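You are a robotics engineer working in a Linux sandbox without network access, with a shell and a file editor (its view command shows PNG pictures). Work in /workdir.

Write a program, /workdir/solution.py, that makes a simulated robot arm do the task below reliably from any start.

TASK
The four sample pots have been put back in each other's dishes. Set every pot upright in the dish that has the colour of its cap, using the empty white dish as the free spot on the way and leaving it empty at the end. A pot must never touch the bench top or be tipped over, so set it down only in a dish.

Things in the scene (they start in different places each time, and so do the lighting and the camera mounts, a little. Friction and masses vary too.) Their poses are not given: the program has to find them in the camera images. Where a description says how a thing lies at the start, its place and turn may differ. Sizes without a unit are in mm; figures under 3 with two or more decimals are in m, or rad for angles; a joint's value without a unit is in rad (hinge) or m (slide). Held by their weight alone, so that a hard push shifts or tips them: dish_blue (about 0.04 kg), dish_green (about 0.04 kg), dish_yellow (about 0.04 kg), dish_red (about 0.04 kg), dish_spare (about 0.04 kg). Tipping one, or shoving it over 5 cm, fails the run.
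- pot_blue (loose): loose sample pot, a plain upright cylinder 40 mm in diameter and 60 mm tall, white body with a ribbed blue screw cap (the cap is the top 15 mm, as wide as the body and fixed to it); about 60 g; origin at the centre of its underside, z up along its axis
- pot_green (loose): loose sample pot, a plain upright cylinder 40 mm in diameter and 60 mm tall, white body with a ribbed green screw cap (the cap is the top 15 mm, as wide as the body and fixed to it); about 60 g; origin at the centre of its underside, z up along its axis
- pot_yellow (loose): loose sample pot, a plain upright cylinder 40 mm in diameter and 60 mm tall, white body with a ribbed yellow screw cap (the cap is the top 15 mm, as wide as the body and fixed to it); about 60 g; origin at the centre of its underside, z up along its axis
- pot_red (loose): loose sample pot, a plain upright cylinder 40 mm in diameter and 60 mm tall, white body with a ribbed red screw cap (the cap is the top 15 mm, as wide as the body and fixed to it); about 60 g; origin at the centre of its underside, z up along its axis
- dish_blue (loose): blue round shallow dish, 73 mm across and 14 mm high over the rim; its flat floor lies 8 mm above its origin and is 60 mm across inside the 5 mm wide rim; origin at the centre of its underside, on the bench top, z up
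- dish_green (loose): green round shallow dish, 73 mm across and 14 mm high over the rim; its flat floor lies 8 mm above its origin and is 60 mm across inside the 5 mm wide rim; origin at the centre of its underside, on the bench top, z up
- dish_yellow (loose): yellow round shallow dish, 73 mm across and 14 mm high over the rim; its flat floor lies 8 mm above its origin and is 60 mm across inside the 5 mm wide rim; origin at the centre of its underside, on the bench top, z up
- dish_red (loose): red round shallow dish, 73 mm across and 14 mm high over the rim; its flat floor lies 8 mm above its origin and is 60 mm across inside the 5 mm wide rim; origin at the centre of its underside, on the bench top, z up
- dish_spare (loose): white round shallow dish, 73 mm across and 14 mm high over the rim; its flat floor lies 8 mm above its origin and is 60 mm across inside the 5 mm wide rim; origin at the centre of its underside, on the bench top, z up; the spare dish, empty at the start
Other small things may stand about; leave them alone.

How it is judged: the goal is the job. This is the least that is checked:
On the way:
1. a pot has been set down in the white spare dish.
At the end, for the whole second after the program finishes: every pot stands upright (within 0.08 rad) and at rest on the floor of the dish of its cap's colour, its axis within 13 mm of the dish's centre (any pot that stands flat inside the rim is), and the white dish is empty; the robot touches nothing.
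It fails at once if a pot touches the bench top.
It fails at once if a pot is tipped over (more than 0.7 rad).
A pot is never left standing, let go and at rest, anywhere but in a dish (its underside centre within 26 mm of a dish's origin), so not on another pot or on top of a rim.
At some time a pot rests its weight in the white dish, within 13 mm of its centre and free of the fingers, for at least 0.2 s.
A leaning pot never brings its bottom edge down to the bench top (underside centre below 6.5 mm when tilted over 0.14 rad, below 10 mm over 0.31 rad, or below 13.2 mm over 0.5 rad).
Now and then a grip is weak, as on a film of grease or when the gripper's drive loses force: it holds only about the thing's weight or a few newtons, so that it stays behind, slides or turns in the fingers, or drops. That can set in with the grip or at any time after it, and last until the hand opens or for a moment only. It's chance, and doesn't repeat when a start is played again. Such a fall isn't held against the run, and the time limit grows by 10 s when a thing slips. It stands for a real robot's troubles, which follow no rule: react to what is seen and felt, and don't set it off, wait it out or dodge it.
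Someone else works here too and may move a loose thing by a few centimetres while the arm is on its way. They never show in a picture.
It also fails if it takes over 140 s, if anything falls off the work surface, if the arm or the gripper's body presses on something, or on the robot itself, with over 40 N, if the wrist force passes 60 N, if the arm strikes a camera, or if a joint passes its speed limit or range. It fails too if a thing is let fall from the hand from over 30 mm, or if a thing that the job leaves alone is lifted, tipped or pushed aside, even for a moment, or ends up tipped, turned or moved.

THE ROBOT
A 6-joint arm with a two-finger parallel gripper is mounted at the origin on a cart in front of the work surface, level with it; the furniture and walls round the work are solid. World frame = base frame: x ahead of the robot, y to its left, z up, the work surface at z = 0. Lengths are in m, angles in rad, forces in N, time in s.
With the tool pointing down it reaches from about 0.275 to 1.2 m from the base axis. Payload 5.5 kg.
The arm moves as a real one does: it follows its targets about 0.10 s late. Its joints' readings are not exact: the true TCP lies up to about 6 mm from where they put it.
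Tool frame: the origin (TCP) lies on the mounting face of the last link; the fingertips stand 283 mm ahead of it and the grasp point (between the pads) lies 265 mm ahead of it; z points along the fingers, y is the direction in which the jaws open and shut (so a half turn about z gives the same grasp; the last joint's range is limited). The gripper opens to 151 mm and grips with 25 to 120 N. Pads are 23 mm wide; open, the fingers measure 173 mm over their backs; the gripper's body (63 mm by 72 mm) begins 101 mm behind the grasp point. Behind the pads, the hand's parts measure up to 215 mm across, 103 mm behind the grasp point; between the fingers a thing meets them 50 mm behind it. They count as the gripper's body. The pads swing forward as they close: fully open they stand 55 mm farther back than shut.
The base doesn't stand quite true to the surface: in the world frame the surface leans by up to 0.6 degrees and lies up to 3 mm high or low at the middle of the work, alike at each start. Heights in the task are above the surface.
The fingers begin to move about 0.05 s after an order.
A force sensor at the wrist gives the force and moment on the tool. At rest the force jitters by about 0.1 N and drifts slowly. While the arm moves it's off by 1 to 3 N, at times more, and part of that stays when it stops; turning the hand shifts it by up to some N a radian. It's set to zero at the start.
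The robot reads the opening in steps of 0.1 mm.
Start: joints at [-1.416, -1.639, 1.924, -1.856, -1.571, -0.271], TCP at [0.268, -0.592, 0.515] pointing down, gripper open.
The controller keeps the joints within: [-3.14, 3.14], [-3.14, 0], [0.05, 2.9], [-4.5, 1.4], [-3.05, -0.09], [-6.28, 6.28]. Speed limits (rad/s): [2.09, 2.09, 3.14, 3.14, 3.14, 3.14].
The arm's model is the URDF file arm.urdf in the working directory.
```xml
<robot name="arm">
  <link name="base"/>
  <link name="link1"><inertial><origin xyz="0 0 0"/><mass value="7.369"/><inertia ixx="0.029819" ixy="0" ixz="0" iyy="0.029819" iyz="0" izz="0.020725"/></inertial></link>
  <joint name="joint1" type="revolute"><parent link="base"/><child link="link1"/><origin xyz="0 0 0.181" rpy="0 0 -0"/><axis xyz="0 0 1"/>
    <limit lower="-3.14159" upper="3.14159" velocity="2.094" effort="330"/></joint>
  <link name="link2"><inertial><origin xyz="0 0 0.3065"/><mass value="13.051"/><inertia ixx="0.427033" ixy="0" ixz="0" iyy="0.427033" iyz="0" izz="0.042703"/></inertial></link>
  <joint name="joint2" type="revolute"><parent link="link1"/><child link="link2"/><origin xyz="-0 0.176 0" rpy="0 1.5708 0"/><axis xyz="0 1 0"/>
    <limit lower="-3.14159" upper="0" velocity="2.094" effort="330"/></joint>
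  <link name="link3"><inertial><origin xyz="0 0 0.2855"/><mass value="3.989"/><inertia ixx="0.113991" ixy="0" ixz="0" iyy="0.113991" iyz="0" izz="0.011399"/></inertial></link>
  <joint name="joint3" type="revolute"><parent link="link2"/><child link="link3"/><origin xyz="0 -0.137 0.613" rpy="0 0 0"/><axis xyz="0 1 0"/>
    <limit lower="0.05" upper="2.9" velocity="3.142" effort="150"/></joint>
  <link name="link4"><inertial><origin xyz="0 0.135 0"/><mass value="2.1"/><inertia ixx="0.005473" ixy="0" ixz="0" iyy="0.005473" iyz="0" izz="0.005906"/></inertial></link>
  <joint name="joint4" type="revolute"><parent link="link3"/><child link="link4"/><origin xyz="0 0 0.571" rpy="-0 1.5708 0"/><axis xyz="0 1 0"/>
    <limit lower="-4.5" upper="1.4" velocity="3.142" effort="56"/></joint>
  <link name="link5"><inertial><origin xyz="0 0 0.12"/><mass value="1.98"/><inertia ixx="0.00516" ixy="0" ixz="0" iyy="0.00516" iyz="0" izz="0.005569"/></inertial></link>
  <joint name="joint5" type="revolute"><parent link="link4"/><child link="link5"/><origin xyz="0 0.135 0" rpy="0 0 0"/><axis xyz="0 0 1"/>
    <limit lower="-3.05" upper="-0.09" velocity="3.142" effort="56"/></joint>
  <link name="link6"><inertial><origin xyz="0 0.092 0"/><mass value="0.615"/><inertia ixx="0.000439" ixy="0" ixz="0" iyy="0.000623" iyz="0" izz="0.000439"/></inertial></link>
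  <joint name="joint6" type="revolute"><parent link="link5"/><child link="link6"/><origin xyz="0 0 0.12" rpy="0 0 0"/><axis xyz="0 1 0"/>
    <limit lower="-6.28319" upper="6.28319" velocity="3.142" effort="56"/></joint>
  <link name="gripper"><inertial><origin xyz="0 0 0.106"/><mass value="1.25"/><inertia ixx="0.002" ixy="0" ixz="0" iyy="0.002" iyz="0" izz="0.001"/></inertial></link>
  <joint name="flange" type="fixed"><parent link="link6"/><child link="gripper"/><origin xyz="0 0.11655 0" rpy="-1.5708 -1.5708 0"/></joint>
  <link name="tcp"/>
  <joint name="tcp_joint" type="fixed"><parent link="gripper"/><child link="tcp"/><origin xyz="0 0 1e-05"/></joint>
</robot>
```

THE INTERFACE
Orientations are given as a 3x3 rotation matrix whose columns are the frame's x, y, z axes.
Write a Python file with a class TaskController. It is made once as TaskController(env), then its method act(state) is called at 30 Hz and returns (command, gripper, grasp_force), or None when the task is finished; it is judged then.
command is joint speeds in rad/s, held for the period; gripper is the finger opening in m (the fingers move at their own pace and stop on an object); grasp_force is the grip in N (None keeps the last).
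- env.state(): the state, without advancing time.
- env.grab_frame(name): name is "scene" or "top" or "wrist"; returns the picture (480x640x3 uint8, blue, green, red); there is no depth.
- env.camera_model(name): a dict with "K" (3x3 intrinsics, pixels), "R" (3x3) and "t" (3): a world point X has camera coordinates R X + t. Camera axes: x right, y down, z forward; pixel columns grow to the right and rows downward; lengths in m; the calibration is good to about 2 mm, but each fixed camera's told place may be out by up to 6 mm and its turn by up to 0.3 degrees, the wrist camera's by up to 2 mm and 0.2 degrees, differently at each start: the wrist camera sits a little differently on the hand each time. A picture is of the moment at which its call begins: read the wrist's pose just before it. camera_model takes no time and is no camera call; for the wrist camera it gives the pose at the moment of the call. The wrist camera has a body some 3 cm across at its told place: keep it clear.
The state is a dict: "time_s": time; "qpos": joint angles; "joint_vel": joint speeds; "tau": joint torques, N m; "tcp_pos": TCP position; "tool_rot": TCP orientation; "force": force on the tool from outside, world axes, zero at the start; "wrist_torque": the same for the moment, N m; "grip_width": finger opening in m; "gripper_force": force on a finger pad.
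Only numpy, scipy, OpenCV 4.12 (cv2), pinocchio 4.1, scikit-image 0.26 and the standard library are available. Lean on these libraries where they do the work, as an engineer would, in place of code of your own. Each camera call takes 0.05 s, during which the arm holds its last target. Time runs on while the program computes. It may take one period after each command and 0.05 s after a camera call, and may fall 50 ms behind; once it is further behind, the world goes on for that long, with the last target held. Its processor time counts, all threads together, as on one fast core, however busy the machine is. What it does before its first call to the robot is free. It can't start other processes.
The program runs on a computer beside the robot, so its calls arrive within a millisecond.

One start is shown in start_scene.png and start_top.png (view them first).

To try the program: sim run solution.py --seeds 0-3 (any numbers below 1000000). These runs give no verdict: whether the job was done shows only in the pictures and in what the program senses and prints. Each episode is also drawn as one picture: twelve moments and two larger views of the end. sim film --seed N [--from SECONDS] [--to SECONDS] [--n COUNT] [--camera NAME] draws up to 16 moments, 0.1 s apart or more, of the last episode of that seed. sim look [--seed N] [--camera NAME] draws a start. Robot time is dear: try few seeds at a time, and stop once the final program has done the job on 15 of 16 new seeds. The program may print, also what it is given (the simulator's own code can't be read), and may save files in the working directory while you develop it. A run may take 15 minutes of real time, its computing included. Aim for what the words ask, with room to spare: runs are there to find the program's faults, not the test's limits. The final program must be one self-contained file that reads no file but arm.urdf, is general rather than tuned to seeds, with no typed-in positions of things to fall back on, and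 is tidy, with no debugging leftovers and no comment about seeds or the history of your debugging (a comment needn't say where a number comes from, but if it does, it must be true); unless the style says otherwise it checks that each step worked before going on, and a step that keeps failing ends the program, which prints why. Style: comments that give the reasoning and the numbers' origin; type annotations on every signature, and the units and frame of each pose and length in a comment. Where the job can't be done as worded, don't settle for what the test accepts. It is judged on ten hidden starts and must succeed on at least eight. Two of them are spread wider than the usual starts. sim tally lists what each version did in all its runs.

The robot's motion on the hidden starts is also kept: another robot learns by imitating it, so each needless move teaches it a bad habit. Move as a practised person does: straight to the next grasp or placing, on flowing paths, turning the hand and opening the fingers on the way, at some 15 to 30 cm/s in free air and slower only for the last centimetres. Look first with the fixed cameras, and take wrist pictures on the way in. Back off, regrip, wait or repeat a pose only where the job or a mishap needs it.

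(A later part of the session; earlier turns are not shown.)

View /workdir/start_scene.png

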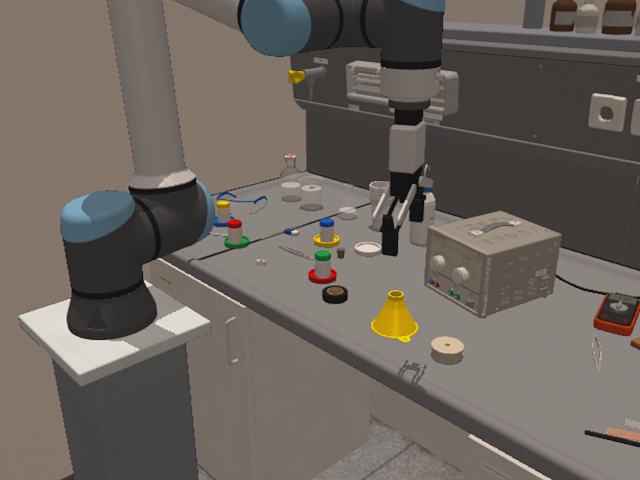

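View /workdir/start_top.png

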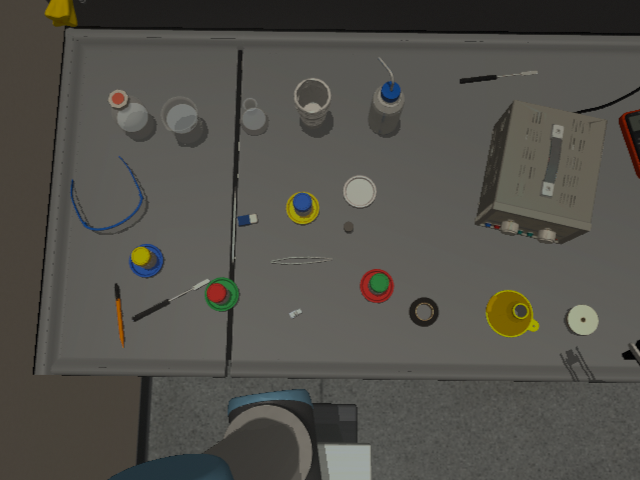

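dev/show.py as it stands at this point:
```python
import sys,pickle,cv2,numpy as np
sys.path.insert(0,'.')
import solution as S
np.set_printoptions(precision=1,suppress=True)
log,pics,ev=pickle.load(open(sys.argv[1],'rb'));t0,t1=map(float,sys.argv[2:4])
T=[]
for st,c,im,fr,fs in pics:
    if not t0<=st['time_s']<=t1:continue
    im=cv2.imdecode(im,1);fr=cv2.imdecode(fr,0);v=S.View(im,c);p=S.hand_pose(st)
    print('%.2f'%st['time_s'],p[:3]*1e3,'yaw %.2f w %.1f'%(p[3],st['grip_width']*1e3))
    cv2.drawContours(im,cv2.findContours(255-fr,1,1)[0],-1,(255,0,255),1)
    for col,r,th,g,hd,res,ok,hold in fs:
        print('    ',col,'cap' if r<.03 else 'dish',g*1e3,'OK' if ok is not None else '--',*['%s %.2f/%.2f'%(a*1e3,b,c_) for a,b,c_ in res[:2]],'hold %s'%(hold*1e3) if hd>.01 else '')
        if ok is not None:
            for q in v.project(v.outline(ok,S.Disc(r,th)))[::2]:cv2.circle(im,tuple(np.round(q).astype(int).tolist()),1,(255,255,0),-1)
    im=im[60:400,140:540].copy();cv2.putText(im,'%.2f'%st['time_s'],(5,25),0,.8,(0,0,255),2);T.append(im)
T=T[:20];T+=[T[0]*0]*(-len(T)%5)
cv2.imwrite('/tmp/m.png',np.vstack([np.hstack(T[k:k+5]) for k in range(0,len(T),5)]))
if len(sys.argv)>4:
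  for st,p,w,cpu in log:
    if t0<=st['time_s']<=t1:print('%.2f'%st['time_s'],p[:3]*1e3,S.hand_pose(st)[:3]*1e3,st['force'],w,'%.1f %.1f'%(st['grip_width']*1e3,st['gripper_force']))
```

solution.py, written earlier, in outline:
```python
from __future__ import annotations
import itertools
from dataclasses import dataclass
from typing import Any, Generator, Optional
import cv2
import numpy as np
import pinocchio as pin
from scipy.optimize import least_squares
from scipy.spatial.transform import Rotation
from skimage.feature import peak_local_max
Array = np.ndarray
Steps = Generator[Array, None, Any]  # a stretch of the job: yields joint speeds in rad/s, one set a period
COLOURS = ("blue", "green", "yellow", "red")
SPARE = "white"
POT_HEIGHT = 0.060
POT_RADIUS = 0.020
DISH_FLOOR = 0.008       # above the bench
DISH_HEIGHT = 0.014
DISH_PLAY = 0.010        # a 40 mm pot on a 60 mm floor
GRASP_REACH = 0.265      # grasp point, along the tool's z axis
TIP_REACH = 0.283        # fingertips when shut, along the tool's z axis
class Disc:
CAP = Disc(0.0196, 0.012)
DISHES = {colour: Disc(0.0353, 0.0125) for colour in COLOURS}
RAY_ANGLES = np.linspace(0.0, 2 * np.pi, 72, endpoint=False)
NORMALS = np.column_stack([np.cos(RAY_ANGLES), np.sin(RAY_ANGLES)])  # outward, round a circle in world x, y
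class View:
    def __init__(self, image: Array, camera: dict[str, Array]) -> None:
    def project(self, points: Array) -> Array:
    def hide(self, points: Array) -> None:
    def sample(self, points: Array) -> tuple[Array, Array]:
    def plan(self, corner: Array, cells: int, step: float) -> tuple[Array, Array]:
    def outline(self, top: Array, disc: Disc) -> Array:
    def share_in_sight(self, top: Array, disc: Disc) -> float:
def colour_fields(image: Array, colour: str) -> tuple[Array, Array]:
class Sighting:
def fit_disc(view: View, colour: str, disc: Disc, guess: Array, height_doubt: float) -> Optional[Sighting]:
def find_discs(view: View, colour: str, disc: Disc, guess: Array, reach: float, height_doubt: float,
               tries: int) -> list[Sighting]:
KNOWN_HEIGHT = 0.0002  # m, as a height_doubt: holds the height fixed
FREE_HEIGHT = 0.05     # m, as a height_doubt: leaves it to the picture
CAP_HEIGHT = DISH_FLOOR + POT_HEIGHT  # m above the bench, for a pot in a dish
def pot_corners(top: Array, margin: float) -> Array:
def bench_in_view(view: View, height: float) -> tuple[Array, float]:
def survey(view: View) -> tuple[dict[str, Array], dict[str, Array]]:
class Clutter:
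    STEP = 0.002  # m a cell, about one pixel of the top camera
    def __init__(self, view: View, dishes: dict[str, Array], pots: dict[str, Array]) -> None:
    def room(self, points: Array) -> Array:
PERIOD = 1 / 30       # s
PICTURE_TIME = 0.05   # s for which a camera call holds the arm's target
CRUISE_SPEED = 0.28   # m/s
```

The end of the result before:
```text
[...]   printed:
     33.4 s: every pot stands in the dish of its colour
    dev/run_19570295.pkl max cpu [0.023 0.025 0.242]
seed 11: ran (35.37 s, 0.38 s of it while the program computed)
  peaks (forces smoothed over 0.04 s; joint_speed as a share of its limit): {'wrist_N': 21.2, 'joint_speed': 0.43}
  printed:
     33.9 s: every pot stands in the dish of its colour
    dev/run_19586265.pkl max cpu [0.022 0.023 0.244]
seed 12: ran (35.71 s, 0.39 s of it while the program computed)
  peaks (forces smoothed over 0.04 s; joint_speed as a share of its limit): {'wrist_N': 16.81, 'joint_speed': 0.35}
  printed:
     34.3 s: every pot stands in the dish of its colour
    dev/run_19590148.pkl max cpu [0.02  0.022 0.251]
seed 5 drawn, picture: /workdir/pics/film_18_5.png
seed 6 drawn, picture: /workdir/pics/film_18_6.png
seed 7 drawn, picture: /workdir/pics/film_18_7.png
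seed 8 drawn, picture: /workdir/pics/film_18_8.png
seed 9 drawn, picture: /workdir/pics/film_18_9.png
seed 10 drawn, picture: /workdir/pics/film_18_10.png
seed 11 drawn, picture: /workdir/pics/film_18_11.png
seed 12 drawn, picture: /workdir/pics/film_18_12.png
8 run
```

```bash
cd /workdir; cat > dev/plot.py <<'E'
import sys,pickle,cv2,numpy as np
sys.path.insert(0,'.')
import solution as S
rows=[]
for f in sys.argv[1:]:
  log,pics,ev=pickle.load(open(f,'rb'))
  t=np.array([l[0]['time_s'] for l in log]);P=np.array([S.hand_pose(l[0]) for l in log]);v=np.r_[0,np.linalg.norm(np.diff(P[:,:3],axis=0),axis=1)/np.diff(t).clip(1e-3)]
  im=np.full((400,2100,3),255,np.uint8);X=t*110
  for k in range(4):cv2.line(im,(0,380-k*100),(2100,380-k*100),(220,220,220))
  for s in range(19):cv2.line(im,(s*110,0),(s*110,400),(220,220,220))
  for p in pics:cv2.line(im,(int(p[0]['time_s']*110),385),(int(p[0]['time_s']*110),400),(0,0,0))
  for y,c in ((v*1000,(0,0,255)),(P[:,2]*1000,(255,0,0)),(np.unwrap(P[:,3])*100+200,(0,160,0)),(np.array([l[0]['grip_width'] for l in log])*1000,(0,0,0))):
    cv2.polylines(im,[np.c_[X,380-y].astype(np.int32)],False,c,1,cv2.LINE_AA)
  rows.append(im)
cv2.imwrite('/tmp/a.png',np.vstack(rows))
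E
python dev/plot.py dev/run_19520713.pkl dev/run_19544836.pkl dev/run_19589090.pkl dev/run_19586265.pkl; python dev/show.py dev/run_19589090.pkl 2 9
```

View /tmp/a.png

View /tmp/m.png

```text
2.32 [ 610.1 -245.9  238.8] yaw -0.43 w 68.1
     green cap [ 703.  -152.9   68. ] -- [ 704.2 -150.5   67.9] 0.56/1.00 
2.67 [ 670.8 -185.6  193.9] yaw -0.28 w 68.1
     green cap [ 703.  -152.9   68. ] OK [ 704.5 -151.2   67.9] 0.88/1.00 
     yellow dish [ 705.5 -142.3   14. ] OK [ 703.9 -144.8   14. ] 1.00/1.00 
2.92 [ 696.7 -159.4  135.8] yaw -0.23 w 68.1
     green cap [ 704.5 -151.2   68. ] OK [ 700.9 -149.8   54.3] 1.00/1.00 
     yellow dish [ 703.9 -144.8   14. ] OK [ 703.  -144.7   13.9] 0.79/0.78 
3.33 [ 701.1 -149.9   46.5] yaw -0.21 w 68.1
     green cap [ 700.9 -149.8   68. ] OK [ 702.1 -150.6   60.9] 1.00/1.00 
     yellow dish [ 703.  -144.7   14. ] OK [ 702.  -144.7   13.9] 0.54/0.60 
3.85 [ 702.1 -150.5   38.6] yaw -0.21 w 45.8
     green cap [ 702.1 -150.6   68. ] OK [ 702.2 -150.6   61.8] 0.90/0.89 
     yellow dish [ 702.  -144.7   14. ] OK [ 701.8 -144.7   14. ] 0.43/0.42 
4.30 [ 700.1 -150.3   74.4] yaw -0.21 w 38.9
     green cap [ 700.3 -150.4   97.6] OK [ 700.  -151.2   97.1] 0.67/0.64 hold [ 0.2 -0.  23.3]
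     white dish [ 475.6 -133.9   14. ] -- 
4.58 [ 652.2 -147.2  124.2] yaw -0.21 w 38.9
     green cap [ 652.4 -147.3  147.2] OK [ 652.  -148.1  146.7] 0.68/0.67 hold [ 0.2 -0.  22.9]
     white dish [ 475.6 -133.9   14. ] -- [ 547.1 -142.5   14. ] 0.18/0.40 [ 534.6 -143.5   14. ] 0.12/0.28 
4.93 [ 554.6 -139.9  128.2] yaw -0.21 w 38.9
     green cap [ 554.8 -139.9  151.1] OK [ 554.6 -140.8  150.6] 0.68/0.64 hold [ 0.2 -0.  22.9]
     white dish [ 475.6 -133.9   14. ] -- [ 458.2 -147.1   14. ] 0.21/0.31 [ 456. -135.   14.] 0.19/0.42 
5.25 [ 485.7 -134.7   99.3] yaw -0.21 w 38.9
     green cap [ 485.9 -134.7  121.9] OK [ 485.8 -135.6  122.4] 0.67/0.64 hold [ 0.2 -0.  22.6]
     white dish [ 475.6 -133.9   14. ] -- 
5.47 [ 475.6 -133.7   70.1] yaw -0.21 w 38.9
     green cap [ 475.8 -133.7   92.8] OK [ 475.9 -134.6   93.4] 0.67/0.64 hold [ 0.2 -0.  22.8]
     white dish [ 475.6 -133.9   14. ] -- [ 449.8 -144.4   14. ] 0.19/0.19 [ 415.1 -198.5   14. ] 0.11/0.40 
5.58 [ 475.2 -133.6   66.4] yaw -0.21 w 38.9
     green cap [ 475.4 -133.7   89.2] OK [ 475.3 -134.5   89.5] 0.67/0.64 hold [ 0.2 -0.  22.8]
     white dish [ 475.6 -133.9   14. ] -- [ 449.5 -144.7   14. ] 0.22/0.18 [ 414.4 -198.9   14. ] 0.08/0.40 
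6.90 [ 446.5 -127.6  230. ] yaw -0.21 w 38.9
     green cap [ 446.6 -127.6  252.8] OK [ 446.5 -128.5  252.8] 0.68/0.67 hold [ 0.2 -0.  22.8]
     white dish [ 475.6 -133.9   14. ] OK [ 450.7 -144.4   14.1] 0.88/0.88 [ 373.9 -224.6   14. ] 0.11/0.72 
7.35 [ 450.1 -141.2  207. ] yaw -0.21 w 38.9
     green cap [ 450.3 -141.3  229.8] OK [ 450.  -142.2  229.7] 0.68/0.67 hold [ 0.2 -0.  22.7]
     white dish [ 450.7 -144.4   14. ] OK [ 450.8 -144.3   14.1] 0.76/0.76 [ 393.4 -210.6   14. ] 0.12/0.72 
7.77 [ 450.5 -144.1  102.6] yaw -0.21 w 38.9
     green cap [ 450.7 -144.1  125.3] OK [ 450.5 -145.   125.5] 0.68/0.67 hold [ 0.2 -0.  22.8]
     white dish [ 450.8 -144.3   14. ] OK [ 450.4 -144.2   14. ] 0.60/0.60 [ 457.6 -206.1   14. ] 0.15/0.97 
8.88 [ 450.7 -144.5   40.4] yaw -0.21 w 38.9
     green cap [ 450.9 -144.5   63.2] OK [ 450.9 -145.4   63.8] 0.68/0.64 hold [ 0.2 -0.  22.8]
     white dish [ 450.4 -144.2   14. ] OK [ 449.9 -144.1   14. ] 0.42/0.40 [ 471.3 -214.5   14. ] 0.14/1.00
```

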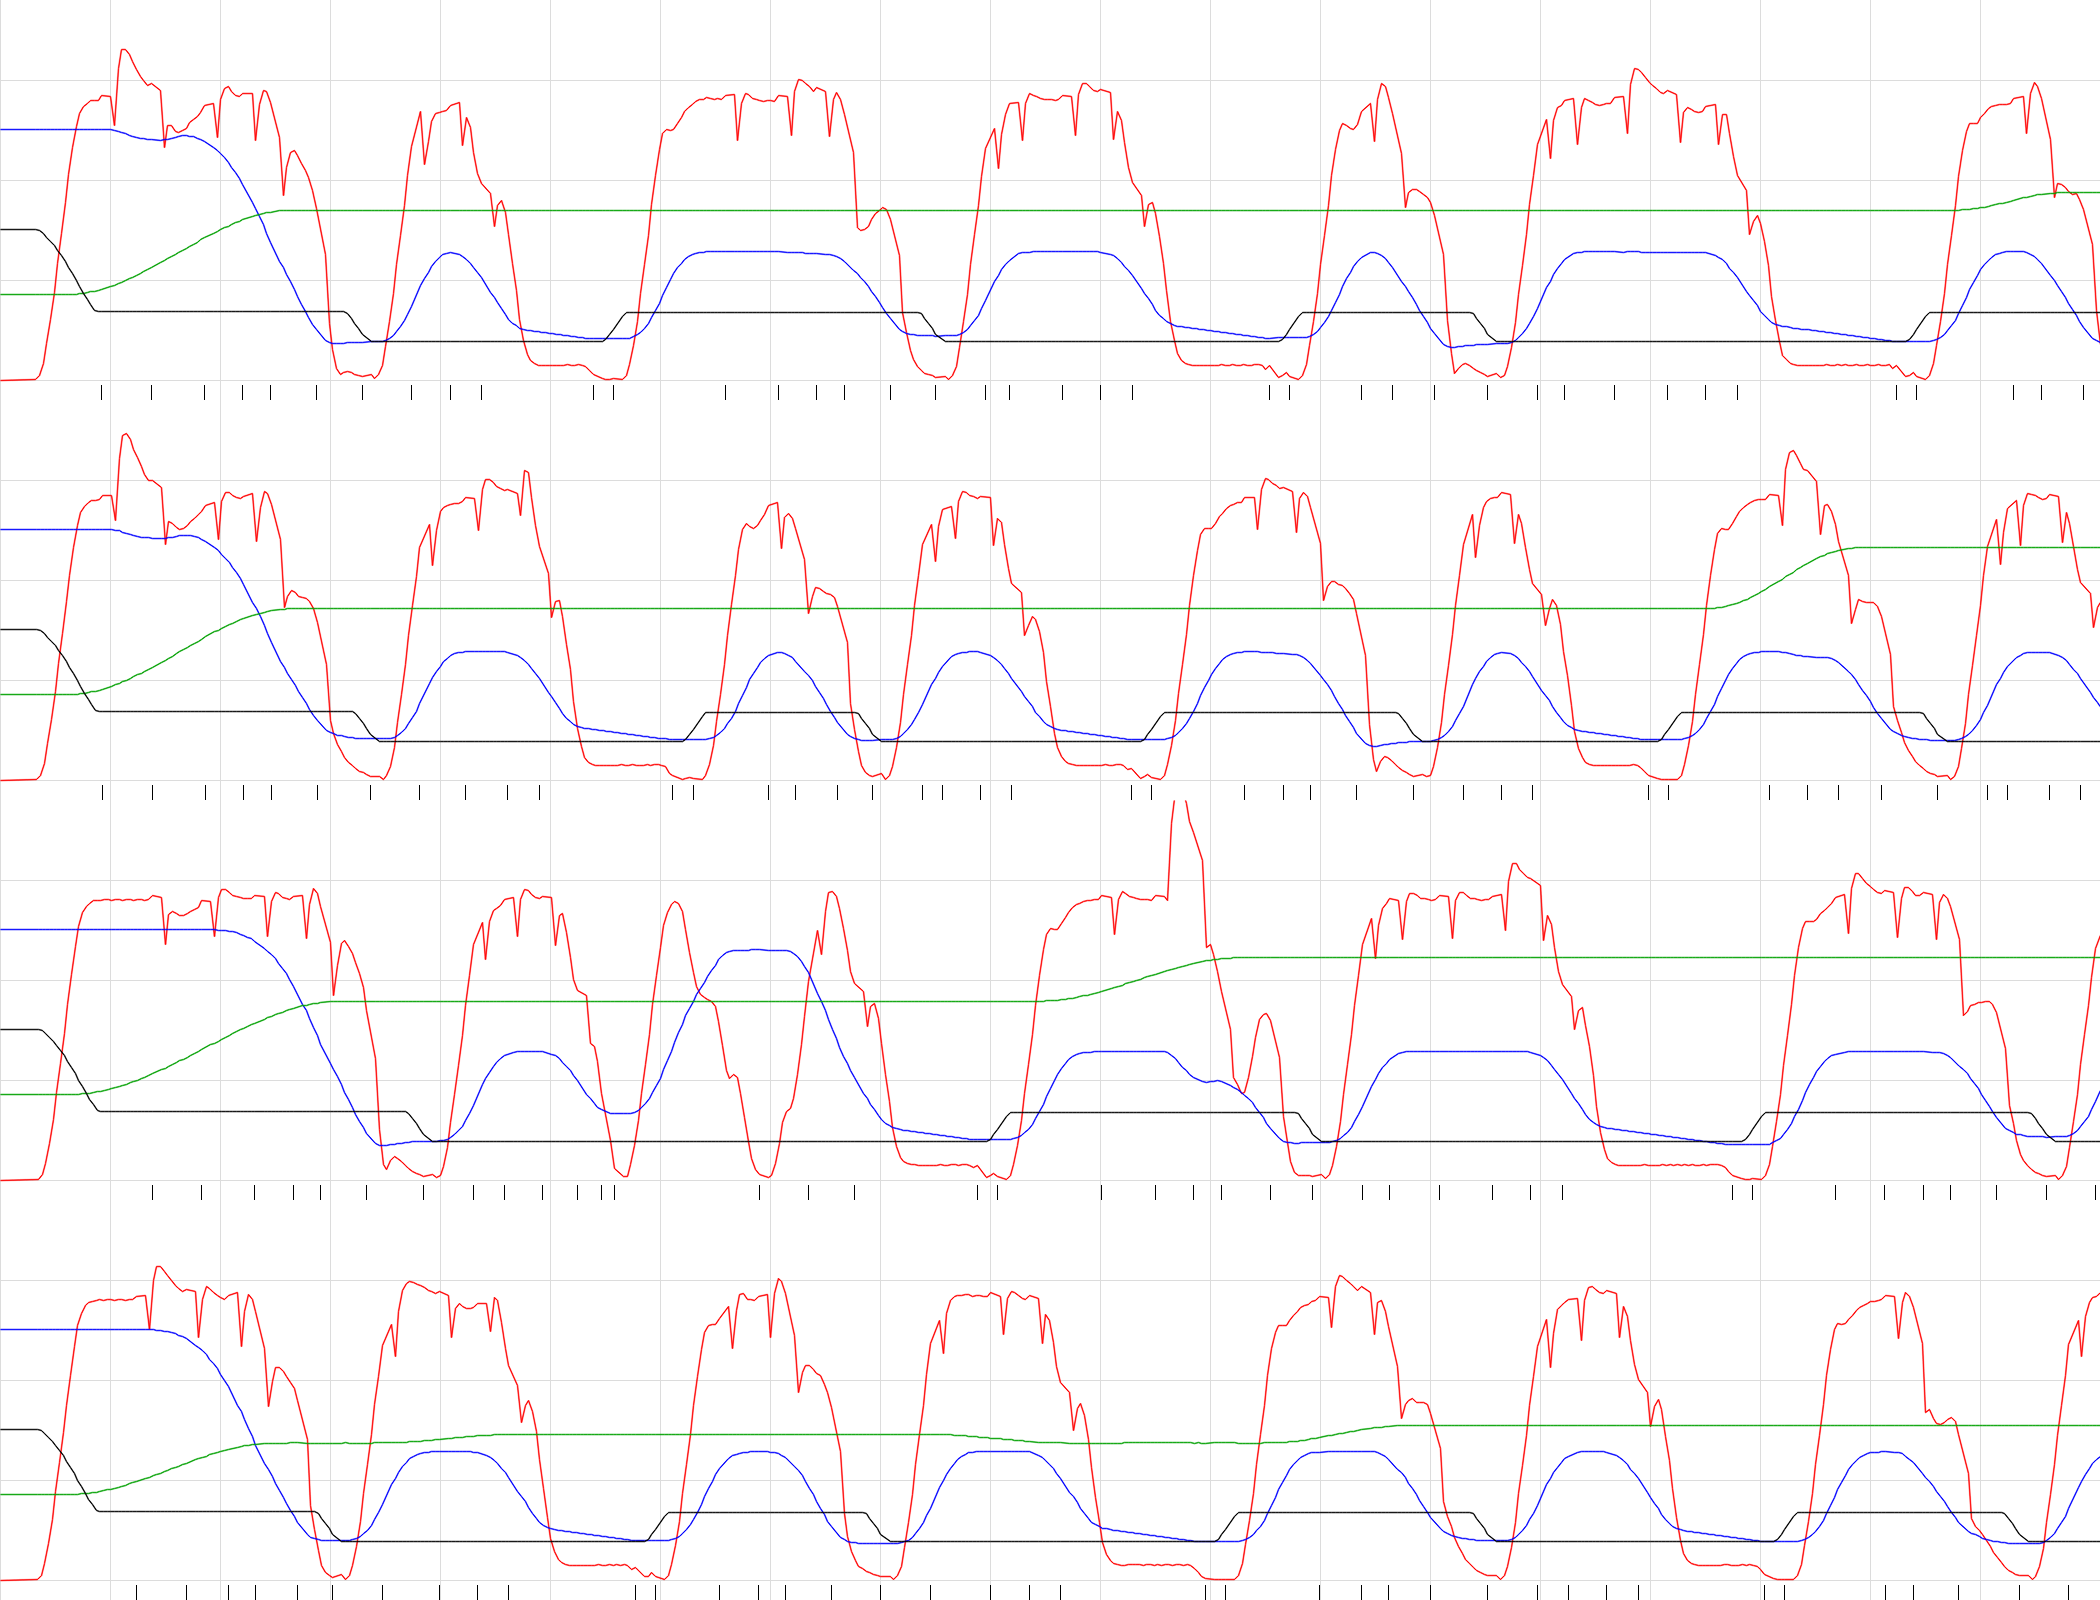

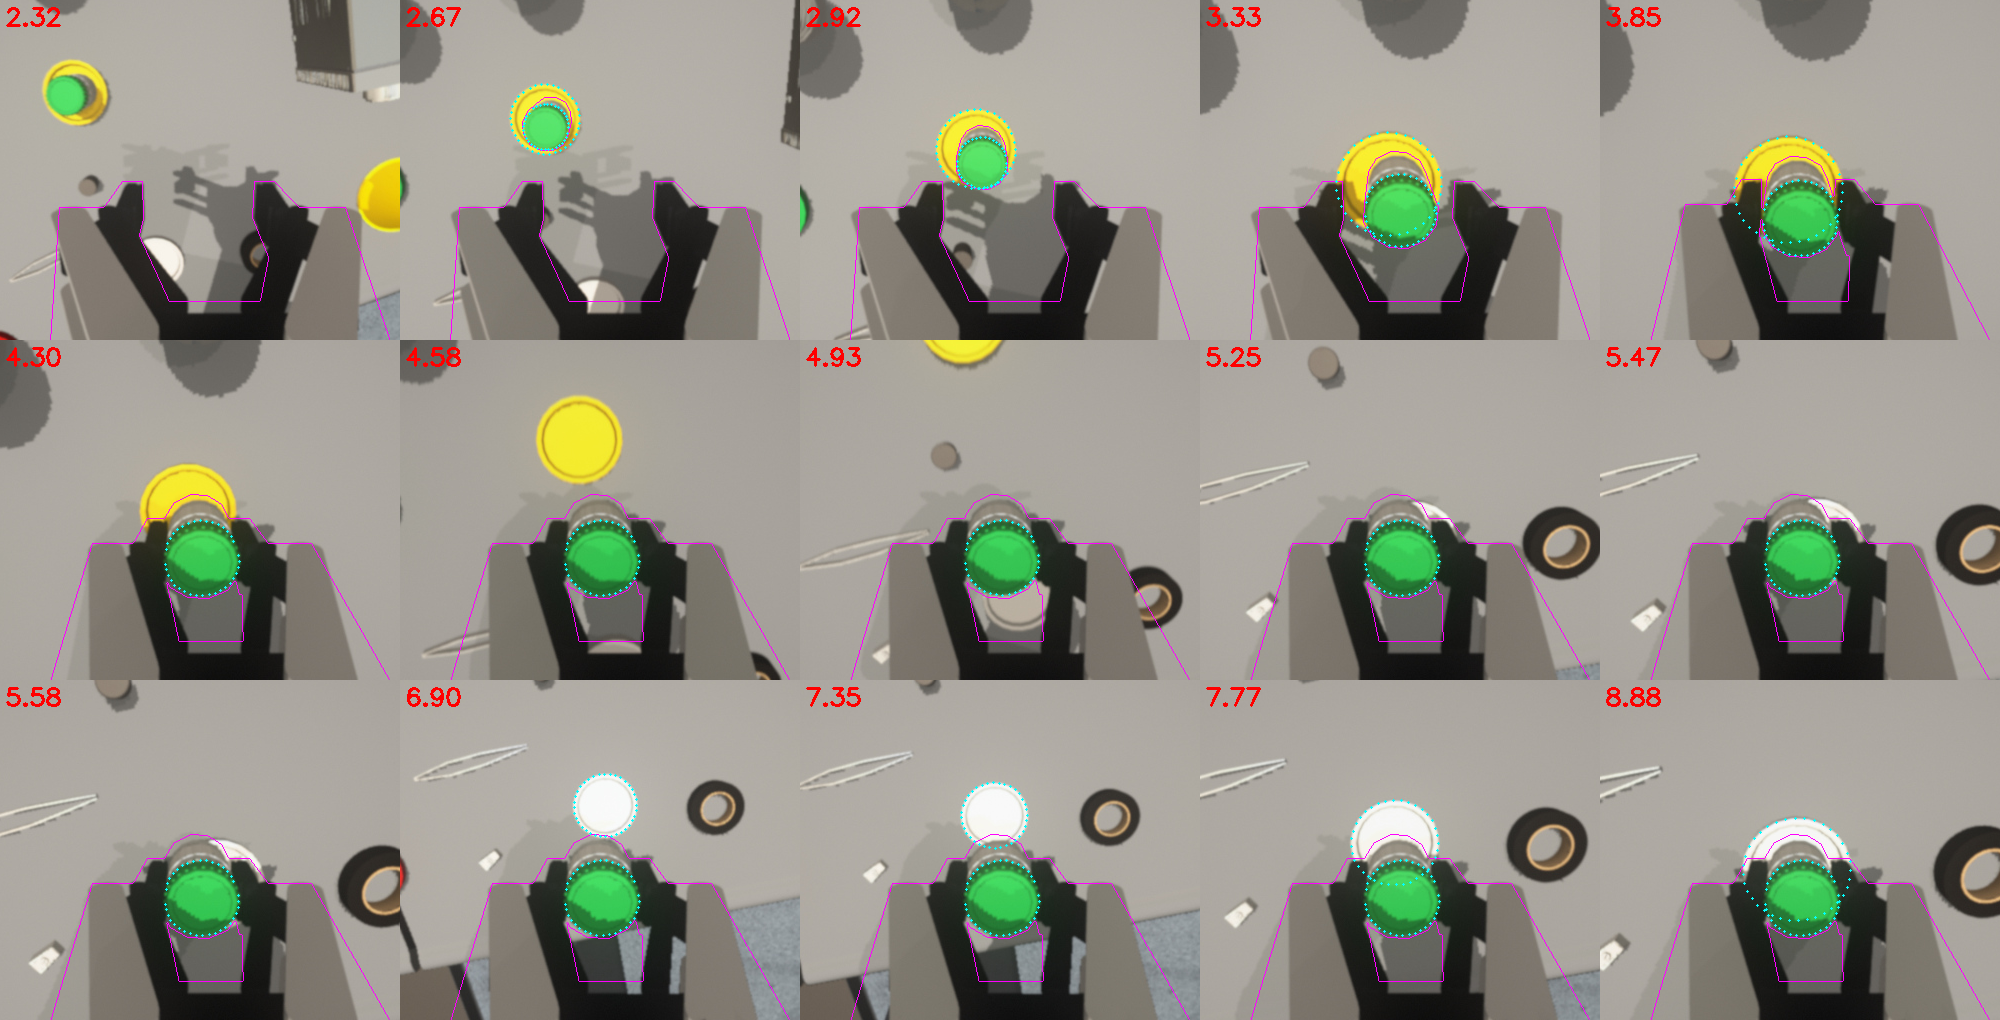

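```bash
cd /workdir; python dev/show.py dev/run_19589090.pkl 9.8 11.7; cat > dev/touch.py <<'E'
import sys,pickle,cv2,numpy as np,glob
sys.path.insert(0,'.')
import solution as S
np.set_printoptions(precision=1,suppress=True)
for f in sorted(glob.glob('dev/run_*pkl')):
  log,pics,ev=pickle.load(open(f,'rb'));D=[];Z=[];F=[];G=[]
  for k in range(1,len(log)):
    a,b=log[k-1],log[k]
    if a[2]>.05>b[2]:
      j=k
      while log[j][0]['gripper_force']<20 and j<len(log)-1:j+=1
      p0=S.hand_pose(log[j][0]);k0=j
    if a[2]<.05<b[2]:
      p=S.hand_pose(b[0]);D.append((p-p0)[:2]);Z.append((p-p0)[2]);F.append(max(l[0]['force'][2] for l in log[k-6:k+1])-log[k-10][0]['force'][2])
      G.append(min(l[0]['gripper_force'] for l in log[k0+2:k]))
  D=np.array(D);Z=np.array(Z);s=np.linalg.lstsq(D,Z,rcond=None)[0]
  print(f,'dz',Z*1e3,'slope',s*1e3,'res',(Z-D@s)*1e3,'F',np.array(F),'grip',min(G))
E
python dev/touch.py
```

```text
10.02 [476.1 -27.  128. ] yaw -0.11 w 67.9
     yellow cap [547.  300.4  68. ] -- 
10.50 [504.8 105.2 128.1] yaw 0.06 w 67.9
     yellow cap [547.  300.4  68. ] OK [530.2 327.1  33.2] 0.81/1.00 
     blue dish [547.9 303.7  14. ] OK [536.3 306.6  14. ] 0.65/0.76 
10.85 [512.7 221.2 102.9] yaw 0.17 w 67.9
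     yellow cap [530.2 327.1  68. ] OK [534.4 304.9  56.6] 0.97/1.00 
     blue dish [536.3 306.6  14. ] OK [536.2 304.2  14.1] 0.76/0.75 
11.10 [525.9 281.9  99. ] yaw 0.21 w 67.9
     yellow cap [534.4 304.9  68. ] OK [534.3 301.5  58.4] 1.00/1.00 
     blue dish [536.2 304.2  14. ] OK [536.3 303.2  14.1] 0.76/0.75 
11.55 [534.3 302.   51.3] yaw 0.22 w 67.9
     yellow cap [534.3 301.5  68. ] OK [533.6 300.2  59.5] 0.94/1.00 
     blue dish [536.3 303.2  14. ] OK [535.3 302.1  14. ] 0.71/0.69 
dev/run_19516863.pkl dz [ 0.6 -0.7  0.4 -1.9  1.1  0.3] slope [-6.4  3.2] res [ 0.1  0.2 -0.  -0.2 -0.1 -0.2] F [13.1  0.2  0.8 21.3 16.7 16.7] grip 30.373960733413696
dev/run_19520713.pkl dz [ 3.3 -2.1  2.6 -2.   2.9  2.3] slope [7.5 6.8] res [ 3.4 -0.7  1.   1.4  1.4  0.4] F [ 0.2 21.2 24.2 15.  -0.1 -0.3] grip 30.380276441574097
dev/run_19522102.pkl dz [ 2.1 -0.5 -1.9 -0.3 -2.2  0.9] slope [-8.7  2.6] res [ 0.2 -0.4 -0.1 -0.9 -0.3 -0.5] F [21.6  0.5 17.2  2.7 22.9  9. ] grip 15.782849192619324
dev/run_19544836.pkl dz [-0.5  0.7  1.9  0.4 -1.   1.8] slope [-4.5 -2.1] res [ 0.9 -0.3  1.5  0.5 -0.1  0.8] F [ 6.3 14.3 -0.1  0.1 14.5 19. ] grip 30.31517207622528
dev/run_19570295.pkl dz [-0.5 -2.7  2.4 -2.   1.   1.6] slope [-4.5  4.8] res [ 0.5 -1.2 -0.1  0.  -0.7  1.3] F [ 1.   3.1 20.8 15.  16.  -0.2] grip 26.96315109729767
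dev/run_19586265.pkl dz [ 0.1  1.9 -0.8  1.7 -3.3  1.2] slope [-7.3  2.9] res [ 0.   0.3  0.9  0.1 -0.3 -0.1] F [26.4 -0.2  0.3 11.3 22.8 13.3] grip 30.257965454802616
dev/run_19589090.pkl dz [ 1.4 -2.3 -0.4  1.7 -0.9] slope [-5.9  2.6] res [-0.1 -0.1 -0.2 -0.1 -0.1] F [16.8  0.8 16.5 20.3 15.7] grip 30.32038450241089
dev/run_19590148.pkl dz [ 1.1 -1.3 -0.2 -1.2  1.9 -0.5] slope [-5.1  3.4] res [ 0.1 -0.1 -0.4 -0.2 -0.   0.3] F [10.9 11.5 16.  20.6 21.5 -0.1] grip 30.391066074371338
```

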